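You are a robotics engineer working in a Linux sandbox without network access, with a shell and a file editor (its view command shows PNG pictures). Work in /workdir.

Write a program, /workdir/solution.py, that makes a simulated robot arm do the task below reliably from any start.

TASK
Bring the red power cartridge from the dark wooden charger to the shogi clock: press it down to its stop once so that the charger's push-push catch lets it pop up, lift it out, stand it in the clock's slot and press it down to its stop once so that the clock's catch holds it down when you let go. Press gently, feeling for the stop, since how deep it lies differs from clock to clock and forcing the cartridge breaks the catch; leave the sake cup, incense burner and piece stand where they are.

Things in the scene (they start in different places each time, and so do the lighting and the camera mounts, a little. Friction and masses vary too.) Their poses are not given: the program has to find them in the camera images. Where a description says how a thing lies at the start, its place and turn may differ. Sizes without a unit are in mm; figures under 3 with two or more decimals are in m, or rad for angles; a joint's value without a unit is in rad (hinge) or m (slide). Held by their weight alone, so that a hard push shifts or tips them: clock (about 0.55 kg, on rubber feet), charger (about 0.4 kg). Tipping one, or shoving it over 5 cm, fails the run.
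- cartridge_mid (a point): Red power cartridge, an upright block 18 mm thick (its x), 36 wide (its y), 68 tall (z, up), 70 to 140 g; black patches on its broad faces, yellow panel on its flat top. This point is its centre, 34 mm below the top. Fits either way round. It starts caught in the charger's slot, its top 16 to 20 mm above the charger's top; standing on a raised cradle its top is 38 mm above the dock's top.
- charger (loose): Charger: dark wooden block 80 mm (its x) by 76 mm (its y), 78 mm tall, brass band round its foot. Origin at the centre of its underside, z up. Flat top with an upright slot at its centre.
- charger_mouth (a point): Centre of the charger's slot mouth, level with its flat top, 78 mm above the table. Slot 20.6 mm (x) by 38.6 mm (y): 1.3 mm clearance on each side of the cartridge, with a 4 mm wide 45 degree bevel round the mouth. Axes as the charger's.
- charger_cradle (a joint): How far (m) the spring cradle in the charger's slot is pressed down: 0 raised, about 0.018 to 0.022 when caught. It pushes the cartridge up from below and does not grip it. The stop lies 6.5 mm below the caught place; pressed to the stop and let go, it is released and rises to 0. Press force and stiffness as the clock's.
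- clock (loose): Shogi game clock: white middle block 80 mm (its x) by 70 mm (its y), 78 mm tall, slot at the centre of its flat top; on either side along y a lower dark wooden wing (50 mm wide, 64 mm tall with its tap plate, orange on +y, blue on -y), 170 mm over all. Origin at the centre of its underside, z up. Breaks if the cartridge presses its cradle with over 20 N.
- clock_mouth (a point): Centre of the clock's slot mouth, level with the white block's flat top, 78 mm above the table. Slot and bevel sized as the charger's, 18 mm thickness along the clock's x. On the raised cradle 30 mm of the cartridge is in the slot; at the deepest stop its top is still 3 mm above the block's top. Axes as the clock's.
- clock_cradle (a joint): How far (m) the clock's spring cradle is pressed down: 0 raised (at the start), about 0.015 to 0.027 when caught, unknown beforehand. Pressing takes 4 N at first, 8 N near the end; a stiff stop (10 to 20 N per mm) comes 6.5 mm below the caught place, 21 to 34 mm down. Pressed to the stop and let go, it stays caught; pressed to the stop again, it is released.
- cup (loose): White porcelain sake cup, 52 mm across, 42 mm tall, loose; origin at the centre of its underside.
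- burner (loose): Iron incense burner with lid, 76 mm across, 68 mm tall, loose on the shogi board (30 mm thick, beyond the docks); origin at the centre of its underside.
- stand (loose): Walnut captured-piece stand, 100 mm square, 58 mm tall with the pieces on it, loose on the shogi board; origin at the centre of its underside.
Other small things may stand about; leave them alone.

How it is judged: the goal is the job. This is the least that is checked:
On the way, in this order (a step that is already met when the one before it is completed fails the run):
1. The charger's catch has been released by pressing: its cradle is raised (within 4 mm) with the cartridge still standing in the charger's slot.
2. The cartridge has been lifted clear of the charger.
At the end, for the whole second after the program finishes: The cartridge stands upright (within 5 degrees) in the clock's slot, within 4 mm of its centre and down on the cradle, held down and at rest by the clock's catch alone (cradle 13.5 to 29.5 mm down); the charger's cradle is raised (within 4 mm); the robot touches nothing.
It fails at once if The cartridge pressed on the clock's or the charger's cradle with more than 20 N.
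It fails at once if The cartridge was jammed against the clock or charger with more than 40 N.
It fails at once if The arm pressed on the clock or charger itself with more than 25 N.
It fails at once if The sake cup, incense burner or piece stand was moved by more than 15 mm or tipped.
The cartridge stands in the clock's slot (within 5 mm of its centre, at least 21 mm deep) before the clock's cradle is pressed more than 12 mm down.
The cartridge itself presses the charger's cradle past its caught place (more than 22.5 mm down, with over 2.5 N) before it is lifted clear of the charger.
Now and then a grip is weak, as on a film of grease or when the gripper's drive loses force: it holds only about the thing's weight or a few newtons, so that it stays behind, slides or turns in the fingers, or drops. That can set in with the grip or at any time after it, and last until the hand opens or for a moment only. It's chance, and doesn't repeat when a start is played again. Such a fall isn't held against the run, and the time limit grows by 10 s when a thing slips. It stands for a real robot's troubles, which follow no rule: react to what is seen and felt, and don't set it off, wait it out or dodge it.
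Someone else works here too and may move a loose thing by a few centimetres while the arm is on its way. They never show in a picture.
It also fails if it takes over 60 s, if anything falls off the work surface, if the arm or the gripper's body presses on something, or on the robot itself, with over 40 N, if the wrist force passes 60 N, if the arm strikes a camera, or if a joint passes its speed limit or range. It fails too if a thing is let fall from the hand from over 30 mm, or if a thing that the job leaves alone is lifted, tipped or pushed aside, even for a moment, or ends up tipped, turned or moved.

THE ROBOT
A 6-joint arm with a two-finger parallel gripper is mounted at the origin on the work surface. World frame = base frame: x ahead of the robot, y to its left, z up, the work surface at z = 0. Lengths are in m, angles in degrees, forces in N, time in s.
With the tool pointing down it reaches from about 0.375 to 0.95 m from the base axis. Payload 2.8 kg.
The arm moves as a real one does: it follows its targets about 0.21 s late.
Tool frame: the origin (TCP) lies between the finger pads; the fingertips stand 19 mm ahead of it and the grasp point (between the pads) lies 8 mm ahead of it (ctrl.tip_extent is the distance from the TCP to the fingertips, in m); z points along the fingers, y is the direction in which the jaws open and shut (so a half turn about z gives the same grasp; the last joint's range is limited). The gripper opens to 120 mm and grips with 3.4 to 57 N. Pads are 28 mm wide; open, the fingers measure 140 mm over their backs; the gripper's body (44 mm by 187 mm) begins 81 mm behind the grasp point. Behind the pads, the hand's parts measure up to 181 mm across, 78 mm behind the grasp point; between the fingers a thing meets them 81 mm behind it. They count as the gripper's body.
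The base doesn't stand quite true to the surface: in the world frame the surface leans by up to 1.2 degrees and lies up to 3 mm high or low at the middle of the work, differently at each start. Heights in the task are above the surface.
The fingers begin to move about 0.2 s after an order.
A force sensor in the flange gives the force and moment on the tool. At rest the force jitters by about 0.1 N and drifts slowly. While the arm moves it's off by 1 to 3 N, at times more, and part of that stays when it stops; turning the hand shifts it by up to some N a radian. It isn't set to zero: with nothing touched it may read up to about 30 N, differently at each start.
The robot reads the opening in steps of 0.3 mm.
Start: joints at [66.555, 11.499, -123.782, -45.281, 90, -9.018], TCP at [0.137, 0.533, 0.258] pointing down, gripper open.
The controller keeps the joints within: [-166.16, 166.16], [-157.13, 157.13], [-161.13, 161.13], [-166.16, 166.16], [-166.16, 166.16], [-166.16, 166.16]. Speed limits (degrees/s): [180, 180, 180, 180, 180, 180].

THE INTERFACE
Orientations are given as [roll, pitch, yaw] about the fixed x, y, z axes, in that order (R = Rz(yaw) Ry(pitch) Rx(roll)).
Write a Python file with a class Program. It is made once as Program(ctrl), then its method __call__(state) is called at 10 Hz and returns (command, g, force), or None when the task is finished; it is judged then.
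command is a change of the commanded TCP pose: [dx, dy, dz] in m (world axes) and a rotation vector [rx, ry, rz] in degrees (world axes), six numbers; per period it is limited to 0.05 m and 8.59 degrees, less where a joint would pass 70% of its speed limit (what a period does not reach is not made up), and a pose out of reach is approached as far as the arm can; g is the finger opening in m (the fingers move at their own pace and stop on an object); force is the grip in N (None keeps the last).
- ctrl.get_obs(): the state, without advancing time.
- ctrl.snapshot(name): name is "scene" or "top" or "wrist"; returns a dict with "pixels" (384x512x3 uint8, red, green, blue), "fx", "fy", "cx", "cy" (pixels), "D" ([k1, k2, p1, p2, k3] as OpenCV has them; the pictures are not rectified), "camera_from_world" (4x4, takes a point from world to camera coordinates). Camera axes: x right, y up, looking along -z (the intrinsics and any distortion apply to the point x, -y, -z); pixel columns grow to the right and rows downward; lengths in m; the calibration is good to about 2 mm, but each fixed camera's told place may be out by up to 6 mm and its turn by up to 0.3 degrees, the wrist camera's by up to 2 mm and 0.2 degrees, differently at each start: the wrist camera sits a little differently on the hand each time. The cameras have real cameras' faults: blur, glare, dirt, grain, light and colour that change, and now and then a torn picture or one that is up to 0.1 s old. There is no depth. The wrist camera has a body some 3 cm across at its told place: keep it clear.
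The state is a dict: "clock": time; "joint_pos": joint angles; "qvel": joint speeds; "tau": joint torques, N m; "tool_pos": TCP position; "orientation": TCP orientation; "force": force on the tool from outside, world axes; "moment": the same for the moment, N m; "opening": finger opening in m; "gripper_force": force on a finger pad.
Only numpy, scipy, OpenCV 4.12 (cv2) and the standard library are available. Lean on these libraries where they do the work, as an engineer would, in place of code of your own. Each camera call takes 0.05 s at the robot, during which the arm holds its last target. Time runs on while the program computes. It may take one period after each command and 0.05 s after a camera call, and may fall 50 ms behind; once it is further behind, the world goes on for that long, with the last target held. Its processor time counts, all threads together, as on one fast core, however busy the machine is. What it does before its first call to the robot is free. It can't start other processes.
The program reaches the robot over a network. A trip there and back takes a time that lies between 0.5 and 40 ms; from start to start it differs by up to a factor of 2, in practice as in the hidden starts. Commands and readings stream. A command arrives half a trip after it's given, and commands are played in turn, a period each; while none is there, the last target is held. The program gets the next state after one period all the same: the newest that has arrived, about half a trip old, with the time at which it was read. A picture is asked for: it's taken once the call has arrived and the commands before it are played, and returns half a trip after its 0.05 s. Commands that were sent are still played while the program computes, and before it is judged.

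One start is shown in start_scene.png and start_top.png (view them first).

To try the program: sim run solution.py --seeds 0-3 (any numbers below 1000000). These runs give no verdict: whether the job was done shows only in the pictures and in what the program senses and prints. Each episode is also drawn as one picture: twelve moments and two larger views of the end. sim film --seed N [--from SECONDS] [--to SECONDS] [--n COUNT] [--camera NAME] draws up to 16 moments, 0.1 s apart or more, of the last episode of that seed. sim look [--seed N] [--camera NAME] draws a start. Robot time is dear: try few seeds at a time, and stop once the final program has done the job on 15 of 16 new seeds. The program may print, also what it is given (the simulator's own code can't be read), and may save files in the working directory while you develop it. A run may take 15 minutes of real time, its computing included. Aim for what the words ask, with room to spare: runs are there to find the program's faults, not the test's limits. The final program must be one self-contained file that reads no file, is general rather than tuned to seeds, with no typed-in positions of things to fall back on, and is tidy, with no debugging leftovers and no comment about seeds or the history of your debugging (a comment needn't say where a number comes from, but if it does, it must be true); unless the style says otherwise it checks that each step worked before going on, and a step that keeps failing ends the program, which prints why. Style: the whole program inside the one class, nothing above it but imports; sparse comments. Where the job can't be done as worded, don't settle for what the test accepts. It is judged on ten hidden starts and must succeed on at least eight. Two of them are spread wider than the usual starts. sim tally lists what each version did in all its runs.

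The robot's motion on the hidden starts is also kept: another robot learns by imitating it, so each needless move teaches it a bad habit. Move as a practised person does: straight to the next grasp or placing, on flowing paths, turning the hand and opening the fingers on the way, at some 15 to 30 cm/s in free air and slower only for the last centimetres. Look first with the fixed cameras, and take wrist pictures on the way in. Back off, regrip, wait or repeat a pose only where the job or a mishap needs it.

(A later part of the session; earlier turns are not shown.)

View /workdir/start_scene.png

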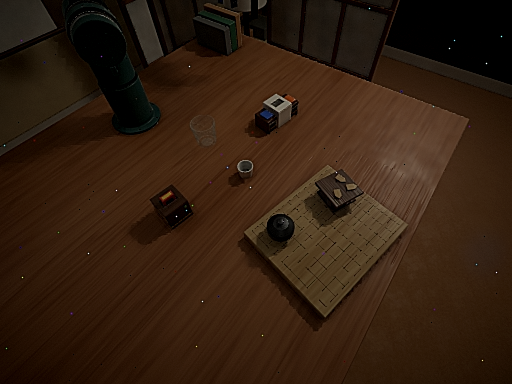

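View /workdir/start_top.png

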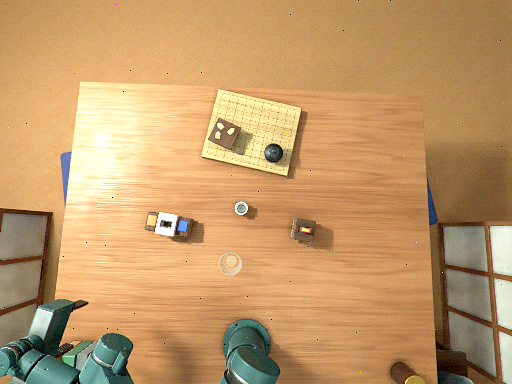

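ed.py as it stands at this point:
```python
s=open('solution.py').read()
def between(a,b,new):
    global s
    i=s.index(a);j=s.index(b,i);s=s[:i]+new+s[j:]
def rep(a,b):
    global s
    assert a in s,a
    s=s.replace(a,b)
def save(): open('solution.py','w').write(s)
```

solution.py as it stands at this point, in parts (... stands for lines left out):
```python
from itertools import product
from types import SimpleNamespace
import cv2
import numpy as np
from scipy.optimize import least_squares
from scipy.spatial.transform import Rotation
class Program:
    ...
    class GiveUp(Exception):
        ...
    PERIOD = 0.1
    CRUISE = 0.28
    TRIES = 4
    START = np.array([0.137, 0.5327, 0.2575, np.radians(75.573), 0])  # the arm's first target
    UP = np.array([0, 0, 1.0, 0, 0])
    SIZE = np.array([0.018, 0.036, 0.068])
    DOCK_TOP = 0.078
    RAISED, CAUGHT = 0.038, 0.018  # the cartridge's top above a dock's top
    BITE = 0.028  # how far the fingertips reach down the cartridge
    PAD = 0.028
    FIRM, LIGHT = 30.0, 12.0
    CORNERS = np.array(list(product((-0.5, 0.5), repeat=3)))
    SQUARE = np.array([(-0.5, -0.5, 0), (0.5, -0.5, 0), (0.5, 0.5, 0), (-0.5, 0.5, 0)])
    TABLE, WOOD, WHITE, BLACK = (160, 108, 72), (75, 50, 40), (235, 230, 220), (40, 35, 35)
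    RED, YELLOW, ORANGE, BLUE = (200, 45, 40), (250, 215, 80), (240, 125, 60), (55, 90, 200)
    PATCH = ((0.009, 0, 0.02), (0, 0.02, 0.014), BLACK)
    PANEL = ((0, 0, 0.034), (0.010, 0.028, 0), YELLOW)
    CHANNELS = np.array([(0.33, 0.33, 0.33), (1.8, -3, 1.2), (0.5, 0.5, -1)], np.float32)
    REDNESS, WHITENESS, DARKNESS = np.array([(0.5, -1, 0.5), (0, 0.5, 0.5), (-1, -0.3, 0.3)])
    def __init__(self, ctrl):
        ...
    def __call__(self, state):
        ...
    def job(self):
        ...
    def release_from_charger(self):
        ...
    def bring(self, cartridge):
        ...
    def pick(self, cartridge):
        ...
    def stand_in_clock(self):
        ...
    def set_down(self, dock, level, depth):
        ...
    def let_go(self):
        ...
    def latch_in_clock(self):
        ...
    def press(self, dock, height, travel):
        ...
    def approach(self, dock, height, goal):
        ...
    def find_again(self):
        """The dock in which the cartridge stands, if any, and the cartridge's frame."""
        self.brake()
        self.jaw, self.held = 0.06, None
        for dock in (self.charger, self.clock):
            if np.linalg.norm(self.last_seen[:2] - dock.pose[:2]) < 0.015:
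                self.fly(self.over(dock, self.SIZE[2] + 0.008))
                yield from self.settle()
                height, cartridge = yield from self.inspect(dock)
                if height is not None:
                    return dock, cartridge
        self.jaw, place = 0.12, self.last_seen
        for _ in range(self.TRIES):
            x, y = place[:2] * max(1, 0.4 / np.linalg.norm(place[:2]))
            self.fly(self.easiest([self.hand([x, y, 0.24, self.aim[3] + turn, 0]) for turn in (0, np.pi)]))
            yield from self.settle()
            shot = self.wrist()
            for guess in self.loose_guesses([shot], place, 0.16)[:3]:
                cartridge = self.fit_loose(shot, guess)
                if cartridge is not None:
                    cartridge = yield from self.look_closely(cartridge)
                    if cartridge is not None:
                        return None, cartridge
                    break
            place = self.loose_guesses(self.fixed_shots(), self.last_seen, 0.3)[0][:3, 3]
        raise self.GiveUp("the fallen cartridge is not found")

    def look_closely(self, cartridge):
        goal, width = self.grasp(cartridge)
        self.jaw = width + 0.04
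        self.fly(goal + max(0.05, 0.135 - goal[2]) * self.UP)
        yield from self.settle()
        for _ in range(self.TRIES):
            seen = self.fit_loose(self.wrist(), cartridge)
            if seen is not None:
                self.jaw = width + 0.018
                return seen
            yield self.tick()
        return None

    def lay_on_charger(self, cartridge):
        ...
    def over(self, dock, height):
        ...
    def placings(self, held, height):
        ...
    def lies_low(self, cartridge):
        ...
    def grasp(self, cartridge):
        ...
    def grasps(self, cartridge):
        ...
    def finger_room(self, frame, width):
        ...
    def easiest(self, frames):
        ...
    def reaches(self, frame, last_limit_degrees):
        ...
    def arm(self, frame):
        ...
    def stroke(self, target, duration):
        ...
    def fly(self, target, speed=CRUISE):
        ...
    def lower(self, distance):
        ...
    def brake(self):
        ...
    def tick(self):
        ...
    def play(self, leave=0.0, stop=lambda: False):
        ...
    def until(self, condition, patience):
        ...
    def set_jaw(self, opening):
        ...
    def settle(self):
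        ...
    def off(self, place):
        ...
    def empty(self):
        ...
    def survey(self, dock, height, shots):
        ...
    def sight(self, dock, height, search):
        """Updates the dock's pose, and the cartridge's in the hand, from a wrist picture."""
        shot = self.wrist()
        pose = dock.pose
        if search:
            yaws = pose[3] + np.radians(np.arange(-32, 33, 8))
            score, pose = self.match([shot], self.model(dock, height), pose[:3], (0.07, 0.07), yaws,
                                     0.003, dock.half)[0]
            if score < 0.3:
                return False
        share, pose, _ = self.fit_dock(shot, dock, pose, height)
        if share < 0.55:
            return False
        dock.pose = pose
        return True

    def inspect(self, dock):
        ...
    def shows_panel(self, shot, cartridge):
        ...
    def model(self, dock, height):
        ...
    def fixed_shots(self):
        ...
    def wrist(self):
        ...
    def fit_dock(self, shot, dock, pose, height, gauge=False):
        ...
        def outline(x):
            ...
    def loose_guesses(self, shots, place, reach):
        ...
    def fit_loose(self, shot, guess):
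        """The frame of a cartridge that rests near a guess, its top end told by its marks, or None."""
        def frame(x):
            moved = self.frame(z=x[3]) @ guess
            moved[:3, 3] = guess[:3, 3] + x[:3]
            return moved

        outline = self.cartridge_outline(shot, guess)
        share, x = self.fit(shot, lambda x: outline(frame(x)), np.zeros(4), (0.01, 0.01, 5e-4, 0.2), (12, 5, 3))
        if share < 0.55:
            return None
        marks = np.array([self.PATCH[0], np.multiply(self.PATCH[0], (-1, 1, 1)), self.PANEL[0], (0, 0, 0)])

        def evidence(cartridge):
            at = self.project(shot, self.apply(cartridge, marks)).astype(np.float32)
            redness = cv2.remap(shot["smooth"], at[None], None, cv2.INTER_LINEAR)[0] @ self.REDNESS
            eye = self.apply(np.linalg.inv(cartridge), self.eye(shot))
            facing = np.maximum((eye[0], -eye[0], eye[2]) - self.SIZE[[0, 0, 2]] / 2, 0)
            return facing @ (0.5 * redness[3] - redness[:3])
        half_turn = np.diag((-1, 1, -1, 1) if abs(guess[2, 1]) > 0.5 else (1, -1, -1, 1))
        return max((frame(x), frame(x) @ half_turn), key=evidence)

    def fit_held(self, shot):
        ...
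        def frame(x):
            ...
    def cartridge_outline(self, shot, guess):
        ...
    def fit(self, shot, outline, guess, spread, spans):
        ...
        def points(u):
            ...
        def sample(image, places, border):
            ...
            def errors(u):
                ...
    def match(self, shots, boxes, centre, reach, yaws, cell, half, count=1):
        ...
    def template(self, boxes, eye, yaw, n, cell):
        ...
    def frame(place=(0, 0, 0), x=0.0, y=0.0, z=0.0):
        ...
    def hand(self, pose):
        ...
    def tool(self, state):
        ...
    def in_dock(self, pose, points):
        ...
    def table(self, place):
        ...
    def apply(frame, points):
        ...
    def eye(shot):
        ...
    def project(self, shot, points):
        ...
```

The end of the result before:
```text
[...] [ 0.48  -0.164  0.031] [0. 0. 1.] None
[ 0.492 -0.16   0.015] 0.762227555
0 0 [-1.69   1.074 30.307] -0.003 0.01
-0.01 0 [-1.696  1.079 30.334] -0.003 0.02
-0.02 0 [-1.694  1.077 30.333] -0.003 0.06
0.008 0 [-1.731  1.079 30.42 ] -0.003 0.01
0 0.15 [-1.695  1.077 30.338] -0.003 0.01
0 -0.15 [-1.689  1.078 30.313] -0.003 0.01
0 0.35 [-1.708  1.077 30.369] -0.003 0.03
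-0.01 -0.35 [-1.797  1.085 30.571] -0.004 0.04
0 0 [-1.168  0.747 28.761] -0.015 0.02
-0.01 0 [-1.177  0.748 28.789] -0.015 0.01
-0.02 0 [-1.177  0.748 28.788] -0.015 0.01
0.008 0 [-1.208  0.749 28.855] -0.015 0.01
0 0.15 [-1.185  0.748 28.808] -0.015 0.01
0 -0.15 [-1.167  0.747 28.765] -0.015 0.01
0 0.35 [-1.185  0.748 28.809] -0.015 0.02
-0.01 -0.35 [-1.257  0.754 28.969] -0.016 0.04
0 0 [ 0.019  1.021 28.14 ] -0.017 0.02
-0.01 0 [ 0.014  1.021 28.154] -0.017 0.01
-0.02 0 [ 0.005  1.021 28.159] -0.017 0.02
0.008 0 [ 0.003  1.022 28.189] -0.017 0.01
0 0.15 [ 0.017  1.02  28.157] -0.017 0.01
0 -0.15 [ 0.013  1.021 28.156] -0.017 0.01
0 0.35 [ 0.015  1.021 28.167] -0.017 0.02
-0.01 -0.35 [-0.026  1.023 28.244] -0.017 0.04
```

```bash
cd /workdir; python3 - <<'E'
from ed import *
between("            for guess in self.loose_guesses([shot]","            place = self.loose_guesses(self.fixed",'''            fits = [self.fit_loose(shot, guess) for guess in self.loose_guesses([shot], place, 0.16)[:3]]
            share, cartridge = max(fits, key=lambda fit: fit[0])
            if share > self.ENOUGH:
                cartridge = yield from self.look_closely(cartridge)
                if cartridge is not None:
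                    return None, cartridge
''')
rep('''            seen = self.fit_loose(self.wrist(), cartridge)
            if seen is not None:''','''            share, seen = self.fit_loose(self.wrist(), cartridge)
            if share > self.ENOUGH:''')
rep('''        if share < 0.55:
            return None
''','')
rep("return max((frame(x), frame(x) @","return share, max((frame(x), frame(x) @")
rep("The frame of a cartridge that rests near a guess, its top end told by its marks, or None.","Share of the outline found and frame of a cartridge at rest; its marks tell the top end.")
rep("0.55","self.ENOUGH")
rep("    START =","    ENOUGH = 0.55  # the least share of an outline that a fit must find\n    START =")
save()
E
grep -n ENOUGH solution.py | wc -l
cat > drop.txt <<'E'
    dropped=0
    def hook(s,r,ph):
        if r is not None and s.held is not None and s.dropped<2:
            u=(int(abs(s.log[0][0]['force'][0])*1000)%100)/100*.9+.03
            if s.off(s.charger.pose[:2])>u*np.linalg.norm((s.charger.pose-s.clock.pose)[:2]):
                s.dropped+=1
                if s.dropped==1: print('test drop',u,s.state['clock'])
                return r[0],.026,r[2]
        return r
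E
cat solution.py wrap.txt drop.txt > dev.py; sim run dev.py --seeds 8-11;  python3 show.py s 4
```

```text
6
seed 8: ran (30.21 s, 0.49 s of it while the program computed)
  peaks (forces smoothed over 0.04 s; joint_speed as a share of its limit): {'wrist_N': 11.5, 'joint_speed': 0.35}; upsets: ['clock was moved 16 mm at 11.8 s']
  printed:
    test drop 0.561 11.2583
    The cartridge got away; looking for it.
    Done: the clock's catch holds the cartridge.
    run_215778719
seed 9: ran (55.9 s, 0.49 s of it while the program computed)
  peaks (forces smoothed over 0.04 s; joint_speed as a share of its limit): {'wrist_N': 11.02, 'joint_speed': 0.4}; upsets: ['clock was moved 22 mm at 13.1 s']
  printed:
    test drop 0.768 13.0583
    The cartridge got away; looking for it.
    The cartridge met the slot's rim.
    The cartridge met the slot's rim.
    The cartridge met the slot's rim.
    The cartridge met the slot's rim.
    Stopped: the cartridge does not go into the clock's slot
    run_215805675
seed 10: stopped at 15.87 s: the force at the wrist passed 60 N (15.87 s, 0.52 s of it while the program computed)
  peaks (forces smoothed over 0.04 s; joint_speed as a share of its limit): {'wrist_N': 60.33, 'joint_speed': 0.29}
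  printed:
    test drop 0.372 10.4667
    The cartridge got away; looking for it.
seed 11: ran (37.96 s, 0.49 s of it while the program computed)
  peaks (forces smoothed over 0.04 s; joint_speed as a share of its limit): {'wrist_N': 11.65, 'joint_speed': 0.41}
  printed:
    test drop 0.10200000000000001 10.5583
    The cartridge got away; looking for it.
    Done: the clock's catch holds the cartridge.
    run_215784816
seed 8 drawn, picture: /workdir/pics/film_29_8.png
seed 9 drawn, picture: /workdir/pics/film_29_9.png
seed 10 drawn, picture: /workdir/pics/film_29_10.png
seed 11 drawn, picture: /workdir/pics/film_29_11.png
4 run
== data/run_215473228.pkl
press 3.2s z10.9/-0.2 xy3.2 d7.6 | pick 2.0s z1.5/-2.2 xy1.4 q6 145 pics 12
== data/run_215778719.pkl
press 3.0s z11.2/-0.3 xy4.1 d7.4 | pick 1.9s z1.6/-1.5 xy2.6 | pick 2.2s z1.4/-1.8 xy1.5 | insert 1.8s z1.1/-0.4 xy0.9 | press 5.6s z11.4/-0.2 xy3.9 d26.8 q6 130 pics 12
== data/run_215784816.pkl
press 3.0s z10.2/-0.4 xy3.4 d7.4 | pick 1.9s z1.8/-1.7 xy2.1 | pick 2.5s z1.3/-2.8 xy1.3 | insert 1.1s z1.7/-0.3 xy0.6 | pick 2.0s z1.4/-2.6 xy3.1 | insert 1.8s z4.8/-0.6 xy1.1 | press 5.1s z11.4/-0.2 xy4.9 d25.4 q6 110 pics 13
== data/run_215805675.pkl
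press 3.1s z10.3/-0.4 xy3.3 d6.9 | pick 2.0s z1.9/-1.9 xy2.4 | pick 3.3s z1.3/-3.0 xy1.4 | insert 6.0s z1.4/-0.4 xy1.0 | pick 2.6s z1.1/-2.3 xy2.1 | insert 2.1s z7.6/-1.8 xy2.2 | insert 2.5s z7.5/-2.1 xy1.7 | insert 1.9s z8.0/-2.3 xy2.1 | insert 1.7s z7.1/-0.7 xy1.8 q6 140 pics 18
```

```bash
cd /workdir; python3 show.py epw 215805675 | sed 's/m0\.[0-9]* //g'; python3 show.py l 215805675 | grep -B3 set_down | awk 'NR<22||(NR>60&&NR<92)' | cut -c1-130
```

View /workdir/t.png

View /workdir/pics/film_29_10.png

```text
== data/run_215805675.pkl
3.9 pic3 fit_dock 0.97 [476.3, -144.9, 82.1, 285.9, 0.8, 0.0, 17.7]
4.4 pic4 fit_dock 1.00 [476.5, -145.2, 82.0, 287.8, 0.7, 0.0, 17.7]
9.0 pic5 fit_dock 0.83 [477.6, -146.3, 79.0, 287.9, 0.1, 0.0, 35.3]
9.0 pic5 fit_dock 0.83 [477.6, -146.3, 79.0, 287.8, 0.1, 0.1, 35.4]
14.6 pic6 fit_loose 0.61 [3.3, 1.4, -0.0, -197.8]
14.6 pic6 fit_loose 0.46 [0.7, 0.9, 0.0, -71.8]
14.6 pic6 fit_loose 0.23 [-2.1, -1.4, 0.0, -88.5]
16.3 pic7 fit_loose 0.86 [2.0, -5.4, -12.1, -96.8]
31.2 pic8 fit_loose 0.40 [-2.8, 0.9, -4.8, -18.4]
31.3 pic9 fit_loose 0.60 [-2.5, 1.1, -5.5, -20.7]
36.7 pic10 fit_held 0.42 [8.7, 1.0, -3.6, 98.3]
36.7 pic10 fit_held 0.47 [2.4, 1.3, -2.1, -564.0]
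36.7 pic10 fit_held 0.88 [1.6, 1.5, 14.5, 387.1]
36.7 pic10 fit_dock 1.00 [439.9, 375.3, 78.2, 185.5, 0.0, 0.0, 0.0]
37.7 pic11 fit_held 0.92 [-0.2, 0.1, 0.5, 2.4]
37.7 pic11 fit_dock 0.97 [439.5, 374.8, 78.1, 190.8, 0.0, 0.0, 0.0]
41.7 pic12 fit_held 0.92 [-0.1, -0.1, -0.1, 2.2]
41.7 pic12 fit_dock 1.00 [440.1, 374.4, 78.0, 192.7, 0.0, 0.0, 0.0]
42.3 pic13 fit_held 0.92 [-0.1, 0.1, 0.2, 4.5]
42.3 pic13 fit_dock 1.00 [439.8, 374.8, 77.3, 191.7, 0.0, 0.0, 0.0]
46.7 pic14 fit_held 0.88 [-0.1, -0.1, -0.0, 2.9]
46.7 pic14 fit_dock 1.00 [440.0, 374.5, 77.9, 191.5, 0.0, 0.0, 0.0]
47.3 pic15 fit_held 0.92 [-0.1, 0.0, 0.1, 2.4]
47.3 pic15 fit_dock 1.00 [439.8, 374.8, 77.5, 191.5, 0.0, 0.0, 0.0]
51.2 pic16 fit_held 0.88 [-0.2, -0.1, 0.2, 3.1]
51.2 pic16 fit_dock 1.00 [440.1, 374.5, 78.0, 191.2, 0.0, 0.0, 0.0]
51.7 pic17 fit_held 0.92 [-0.1, 0.0, 0.1, 1.9]
51.7 pic17 fit_dock 1.00 [439.8, 374.8, 77.3, 191.2, 0.0, 0.0, 0.0]

22.87 bring/lay_on_charger/play [ 467.6 -159.2  168.2] [-10.  -12.9  34.4] [-2.7 -2.4 -4.4] 17.8 29.9
22.97 bring/lay_on_charger/play [ 469.5 -160.8  159.6] [ -8.1 -14.5  33. ] [-3.  -1.2 -5.3] 17.8 29.9
23.07 bring/lay_on_charger/play [ 471.6 -162.1  150.4] [ -6.1 -15.8  26.3] [-2.3 -3.  -3.9] 17.8 29.9
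23.17 ring/lay_on_charger/set_down [ 471.3 -162.   140.5] [ -6.3 -15.8  16.4] [-3.4 -2.7 -4.6] 17.8 29.9
23.27 ring/lay_on_charger/set_down [ 470.6 -161.8  133.4] [ -7.1 -15.5   9.4] [-2.6 -2.3 -4.6] 18.1 12.0
23.37 ring/lay_on_charger/set_down [ 469.6 -161.3  129.7] [ -8.1 -15.    5.7] [-2.5 -2.  -5. ] 18.1 12.0
23.47 ring/lay_on_charger/set_down [ 469.4 -161.2  128.7] [ -8.3 -14.9   4.7] [-2.6 -1.8 -4.6] 18.1 12.0
23.57 ring/lay_on_charger/set_down [ 469.1 -161.1  128.3] [ -8.6 -14.8   4.5] [-2.6 -2.  -4.6] 18.1 12.0
23.67 ring/lay_on_charger/set_down [ 468.8 -161.   128. ] [ -8.8 -14.7   4.5] [-2.6 -1.9 -4.5] 18.1 12.0
23.77 ring/lay_on_charger/set_down [ 468.7 -160.9  127.8] [ -9.  -14.7   4.5] [-2.5 -2.1 -4.7] 18.1 12.0
23.87 ring/lay_on_charger/set_down [ 468.5 -160.9  127.4] [ -9.1 -14.6   4.5] [-2.8 -2.2 -4.5] 18.1 12.0
23.97 ring/lay_on_charger/set_down [ 468.4 -160.8  127.1] [ -9.2 -14.6   4.5] [-2.8 -2.3 -4.8] 18.1 12.0
24.07 ring/lay_on_charger/set_down [ 468.4 -160.8  126.7] [ -9.2 -14.6   4.5] [-2.6 -2.3 -4.4] 18.1 12.0
24.17 ring/lay_on_charger/set_down [ 468.4 -160.8  126.4] [ -9.3 -14.5   4.5] [-2.8 -2.3 -4.5] 18.1 12.0
24.27 ring/lay_on_charger/set_down [ 468.4 -160.8  126. ] [ -9.3 -14.5   4.5] [-2.5 -2.1 -4.5] 18.1 12.0
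24.37 ring/lay_on_charger/set_down [ 468.4 -160.8  125.7] [ -9.3 -14.5   4.5] [-2.9 -2.4 -4.5] 18.1 12.0
24.47 ring/lay_on_charger/set_down [ 468.4 -160.8  125.3] [ -9.3 -14.5   4.5] [-2.5 -2.5 -4.6] 18.1 12.0
24.57 ring/lay_on_charger/set_down [ 468.4 -160.7  125. ] [ -9.2 -14.4   4.5] [-2.5 -2.2 -4.5] 18.1 12.0
24.67 ring/lay_on_charger/set_down [ 468.4 -160.7  124.6] [ -9.2 -14.4   4.5] [-2.4 -2.3 -4.4] 18.1 12.0
24.77 ring/lay_on_charger/set_down [ 468.4 -160.7  124.3] [ -9.2 -14.4   4.5] [-2.5 -2.2 -4.3] 18.1 12.0
24.87 ring/lay_on_charger/set_down [ 468.4 -160.7  123.9] [ -9.2 -14.4   4.5] [-2.5 -1.9 -4.5] 18.1 12.0
28.87 ring/lay_on_charger/set_down [ 468.3 -160.8  116. ] [ -9.3 -14.5   3.4] [-3.  -2.2 -4.4] 18.1 12.0
28.97 ring/lay_on_charger/set_down [ 468.4 -160.8  116. ] [ -9.3 -14.5   3.4] [-2.8 -2.1 -4.4] 18.1 12.0
29.07 ring/lay_on_charger/set_down [ 468.3 -160.8  116. ] [ -9.3 -14.5   3.4] [-3.1 -2.  -4.2] 18.1 12.0
--
38.52 tand_in_clock/approach/until [424.6 382.5 157.2] [ -9.  -14.2   4. ] [-2.6 -0.7 -5. ] 17.8 29.9
38.62 tand_in_clock/approach/until [424.5 382.5 157.2] [ -9.  -14.2   4. ] [-2.4 -0.4 -4.9] 17.8 29.9
38.72 tand_in_clock/approach/until [424.5 382.5 157.1] [ -9.  -14.2   3.9] [-2.4 -0.3 -5. ] 17.8 29.9
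38.82 ring/stand_in_clock/set_down [424.5 382.5 157.1] [ -9.1 -14.2   4.5] [-2.6 -0.4 -5.1] 17.8 29.9
38.92 ring/stand_in_clock/set_down [424.5 382.5 157.1] [ -9.  -14.2   4.5] [-2.4 -0.2 -5.1] 17.8 11.9
39.02 ring/stand_in_clock/set_down [424.5 382.5 157. ] [ -9.1 -14.2   4.5] [-2.4 -0.3 -4.9] 17.8 11.9
39.12 ring/stand_in_clock/set_down [424.4 382.4 156.7] [ -9.1 -14.3   4.5] [-2.2 -0.2 -5. ] 17.8 11.9
39.22 ring/stand_in_clock/set_down [424.7 382.7 156.6] [ -8.9 -14.    4.5] [-2.4 -0.1 -5. ] 17.8 11.9
39.32 ring/stand_in_clock/set_down [424.6 382.7 156.3] [ -8.9 -14.1   4.5] [-2.7  0.  -4.7] 17.8 11.9
39.42 ring/stand_in_clock/set_down [424.2 382.2 155.7] [ -9.4 -14.5   4.5] [-2.6 -0.2 -5. ] 17.8 11.9
39.52 ring/stand_in_clock/set_down [424.3 382.3 155.6] [ -9.3 -14.4   4.5] [-2.7 -0.3 -4.7] 17.8 11.9
39.62 ring/stand_in_clock/set_down [424.4 382.3 155.2] [ -9.2 -14.4   4.5] [-2.6 -0.5 -4.9] 17.8 11.9
39.72 ring/stand_in_clock/set_down [424.3 382.2 154.8] [ -9.3 -14.5   4.5] [-2.6 -0.1 -4.6] 17.8 11.9
39.82 ring/stand_in_clock/set_down [424.3 382.3 154.5] [ -9.3 -14.5   4.5] [-2.9 -0.1 -4.9] 17.8 11.9
39.92 ring/stand_in_clock/set_down [424.3 382.3 154.2] [ -9.3 -14.4   4.5] [-2.8 -0.4 -4.9] 17.8 11.9
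40.02 ring/stand_in_clock/set_down [424.3 382.2 153.8] [ -9.3 -14.5   4.5] [-2.8 -0.2 -5. ] 17.8 11.9
40.12 ring/stand_in_clock/set_down [424.3 382.3 153.4] [ -9.3 -14.5   4.5] [-2.9 -0.3 -4.6] 17.8 11.9
40.22 ring/stand_in_clock/set_down [424.3 382.3 153.1] [ -9.3 -14.5   4.5] [-2.7 -0.3 -4.8] 17.8 11.9
40.32 ring/stand_in_clock/set_down [424.3 382.2 152.7] [ -9.3 -14.5   4.5] [-2.9 -0.2 -4.5] 17.8 11.9
40.42 ring/stand_in_clock/set_down [424.3 382.3 152.5] [ -9.2 -14.4   4.5] [-3.3 -0.  -3.8] 17.8 11.9
40.52 ring/stand_in_clock/set_down [424.4 382.4 152.3] [ -9.2 -14.4   4.5] [-3.4 -0.2 -2.7] 17.8 11.9
40.62 ring/stand_in_clock/set_down [424.5 382.4 152.2] [ -9.1 -14.3   4.5] [-3.7 -0.1 -1.1] 17.8 11.9
40.72 ring/stand_in_clock/set_down [424.5 382.5 152.1] [ -9.  -14.3   4.5] [-3.9  0.  -0.1] 17.8 11.9
40.82 ring/stand_in_clock/set_down [424.6 382.5 151.9] [ -9.  -14.2   4.5] [-4.1  0.1  0.8] 17.8 11.9
--
43.14 tand_in_clock/approach/until [424.2 381.5 155.1] [ -9.7 -15.5   3. ] [-2.4 -0.  -4.8] 17.8 29.9
43.24 tand_in_clock/approach/until [424.2 381.5 155.1] [ -9.7 -15.5   2.9] [-2.2 -0.3 -4.8] 17.8 29.9
```

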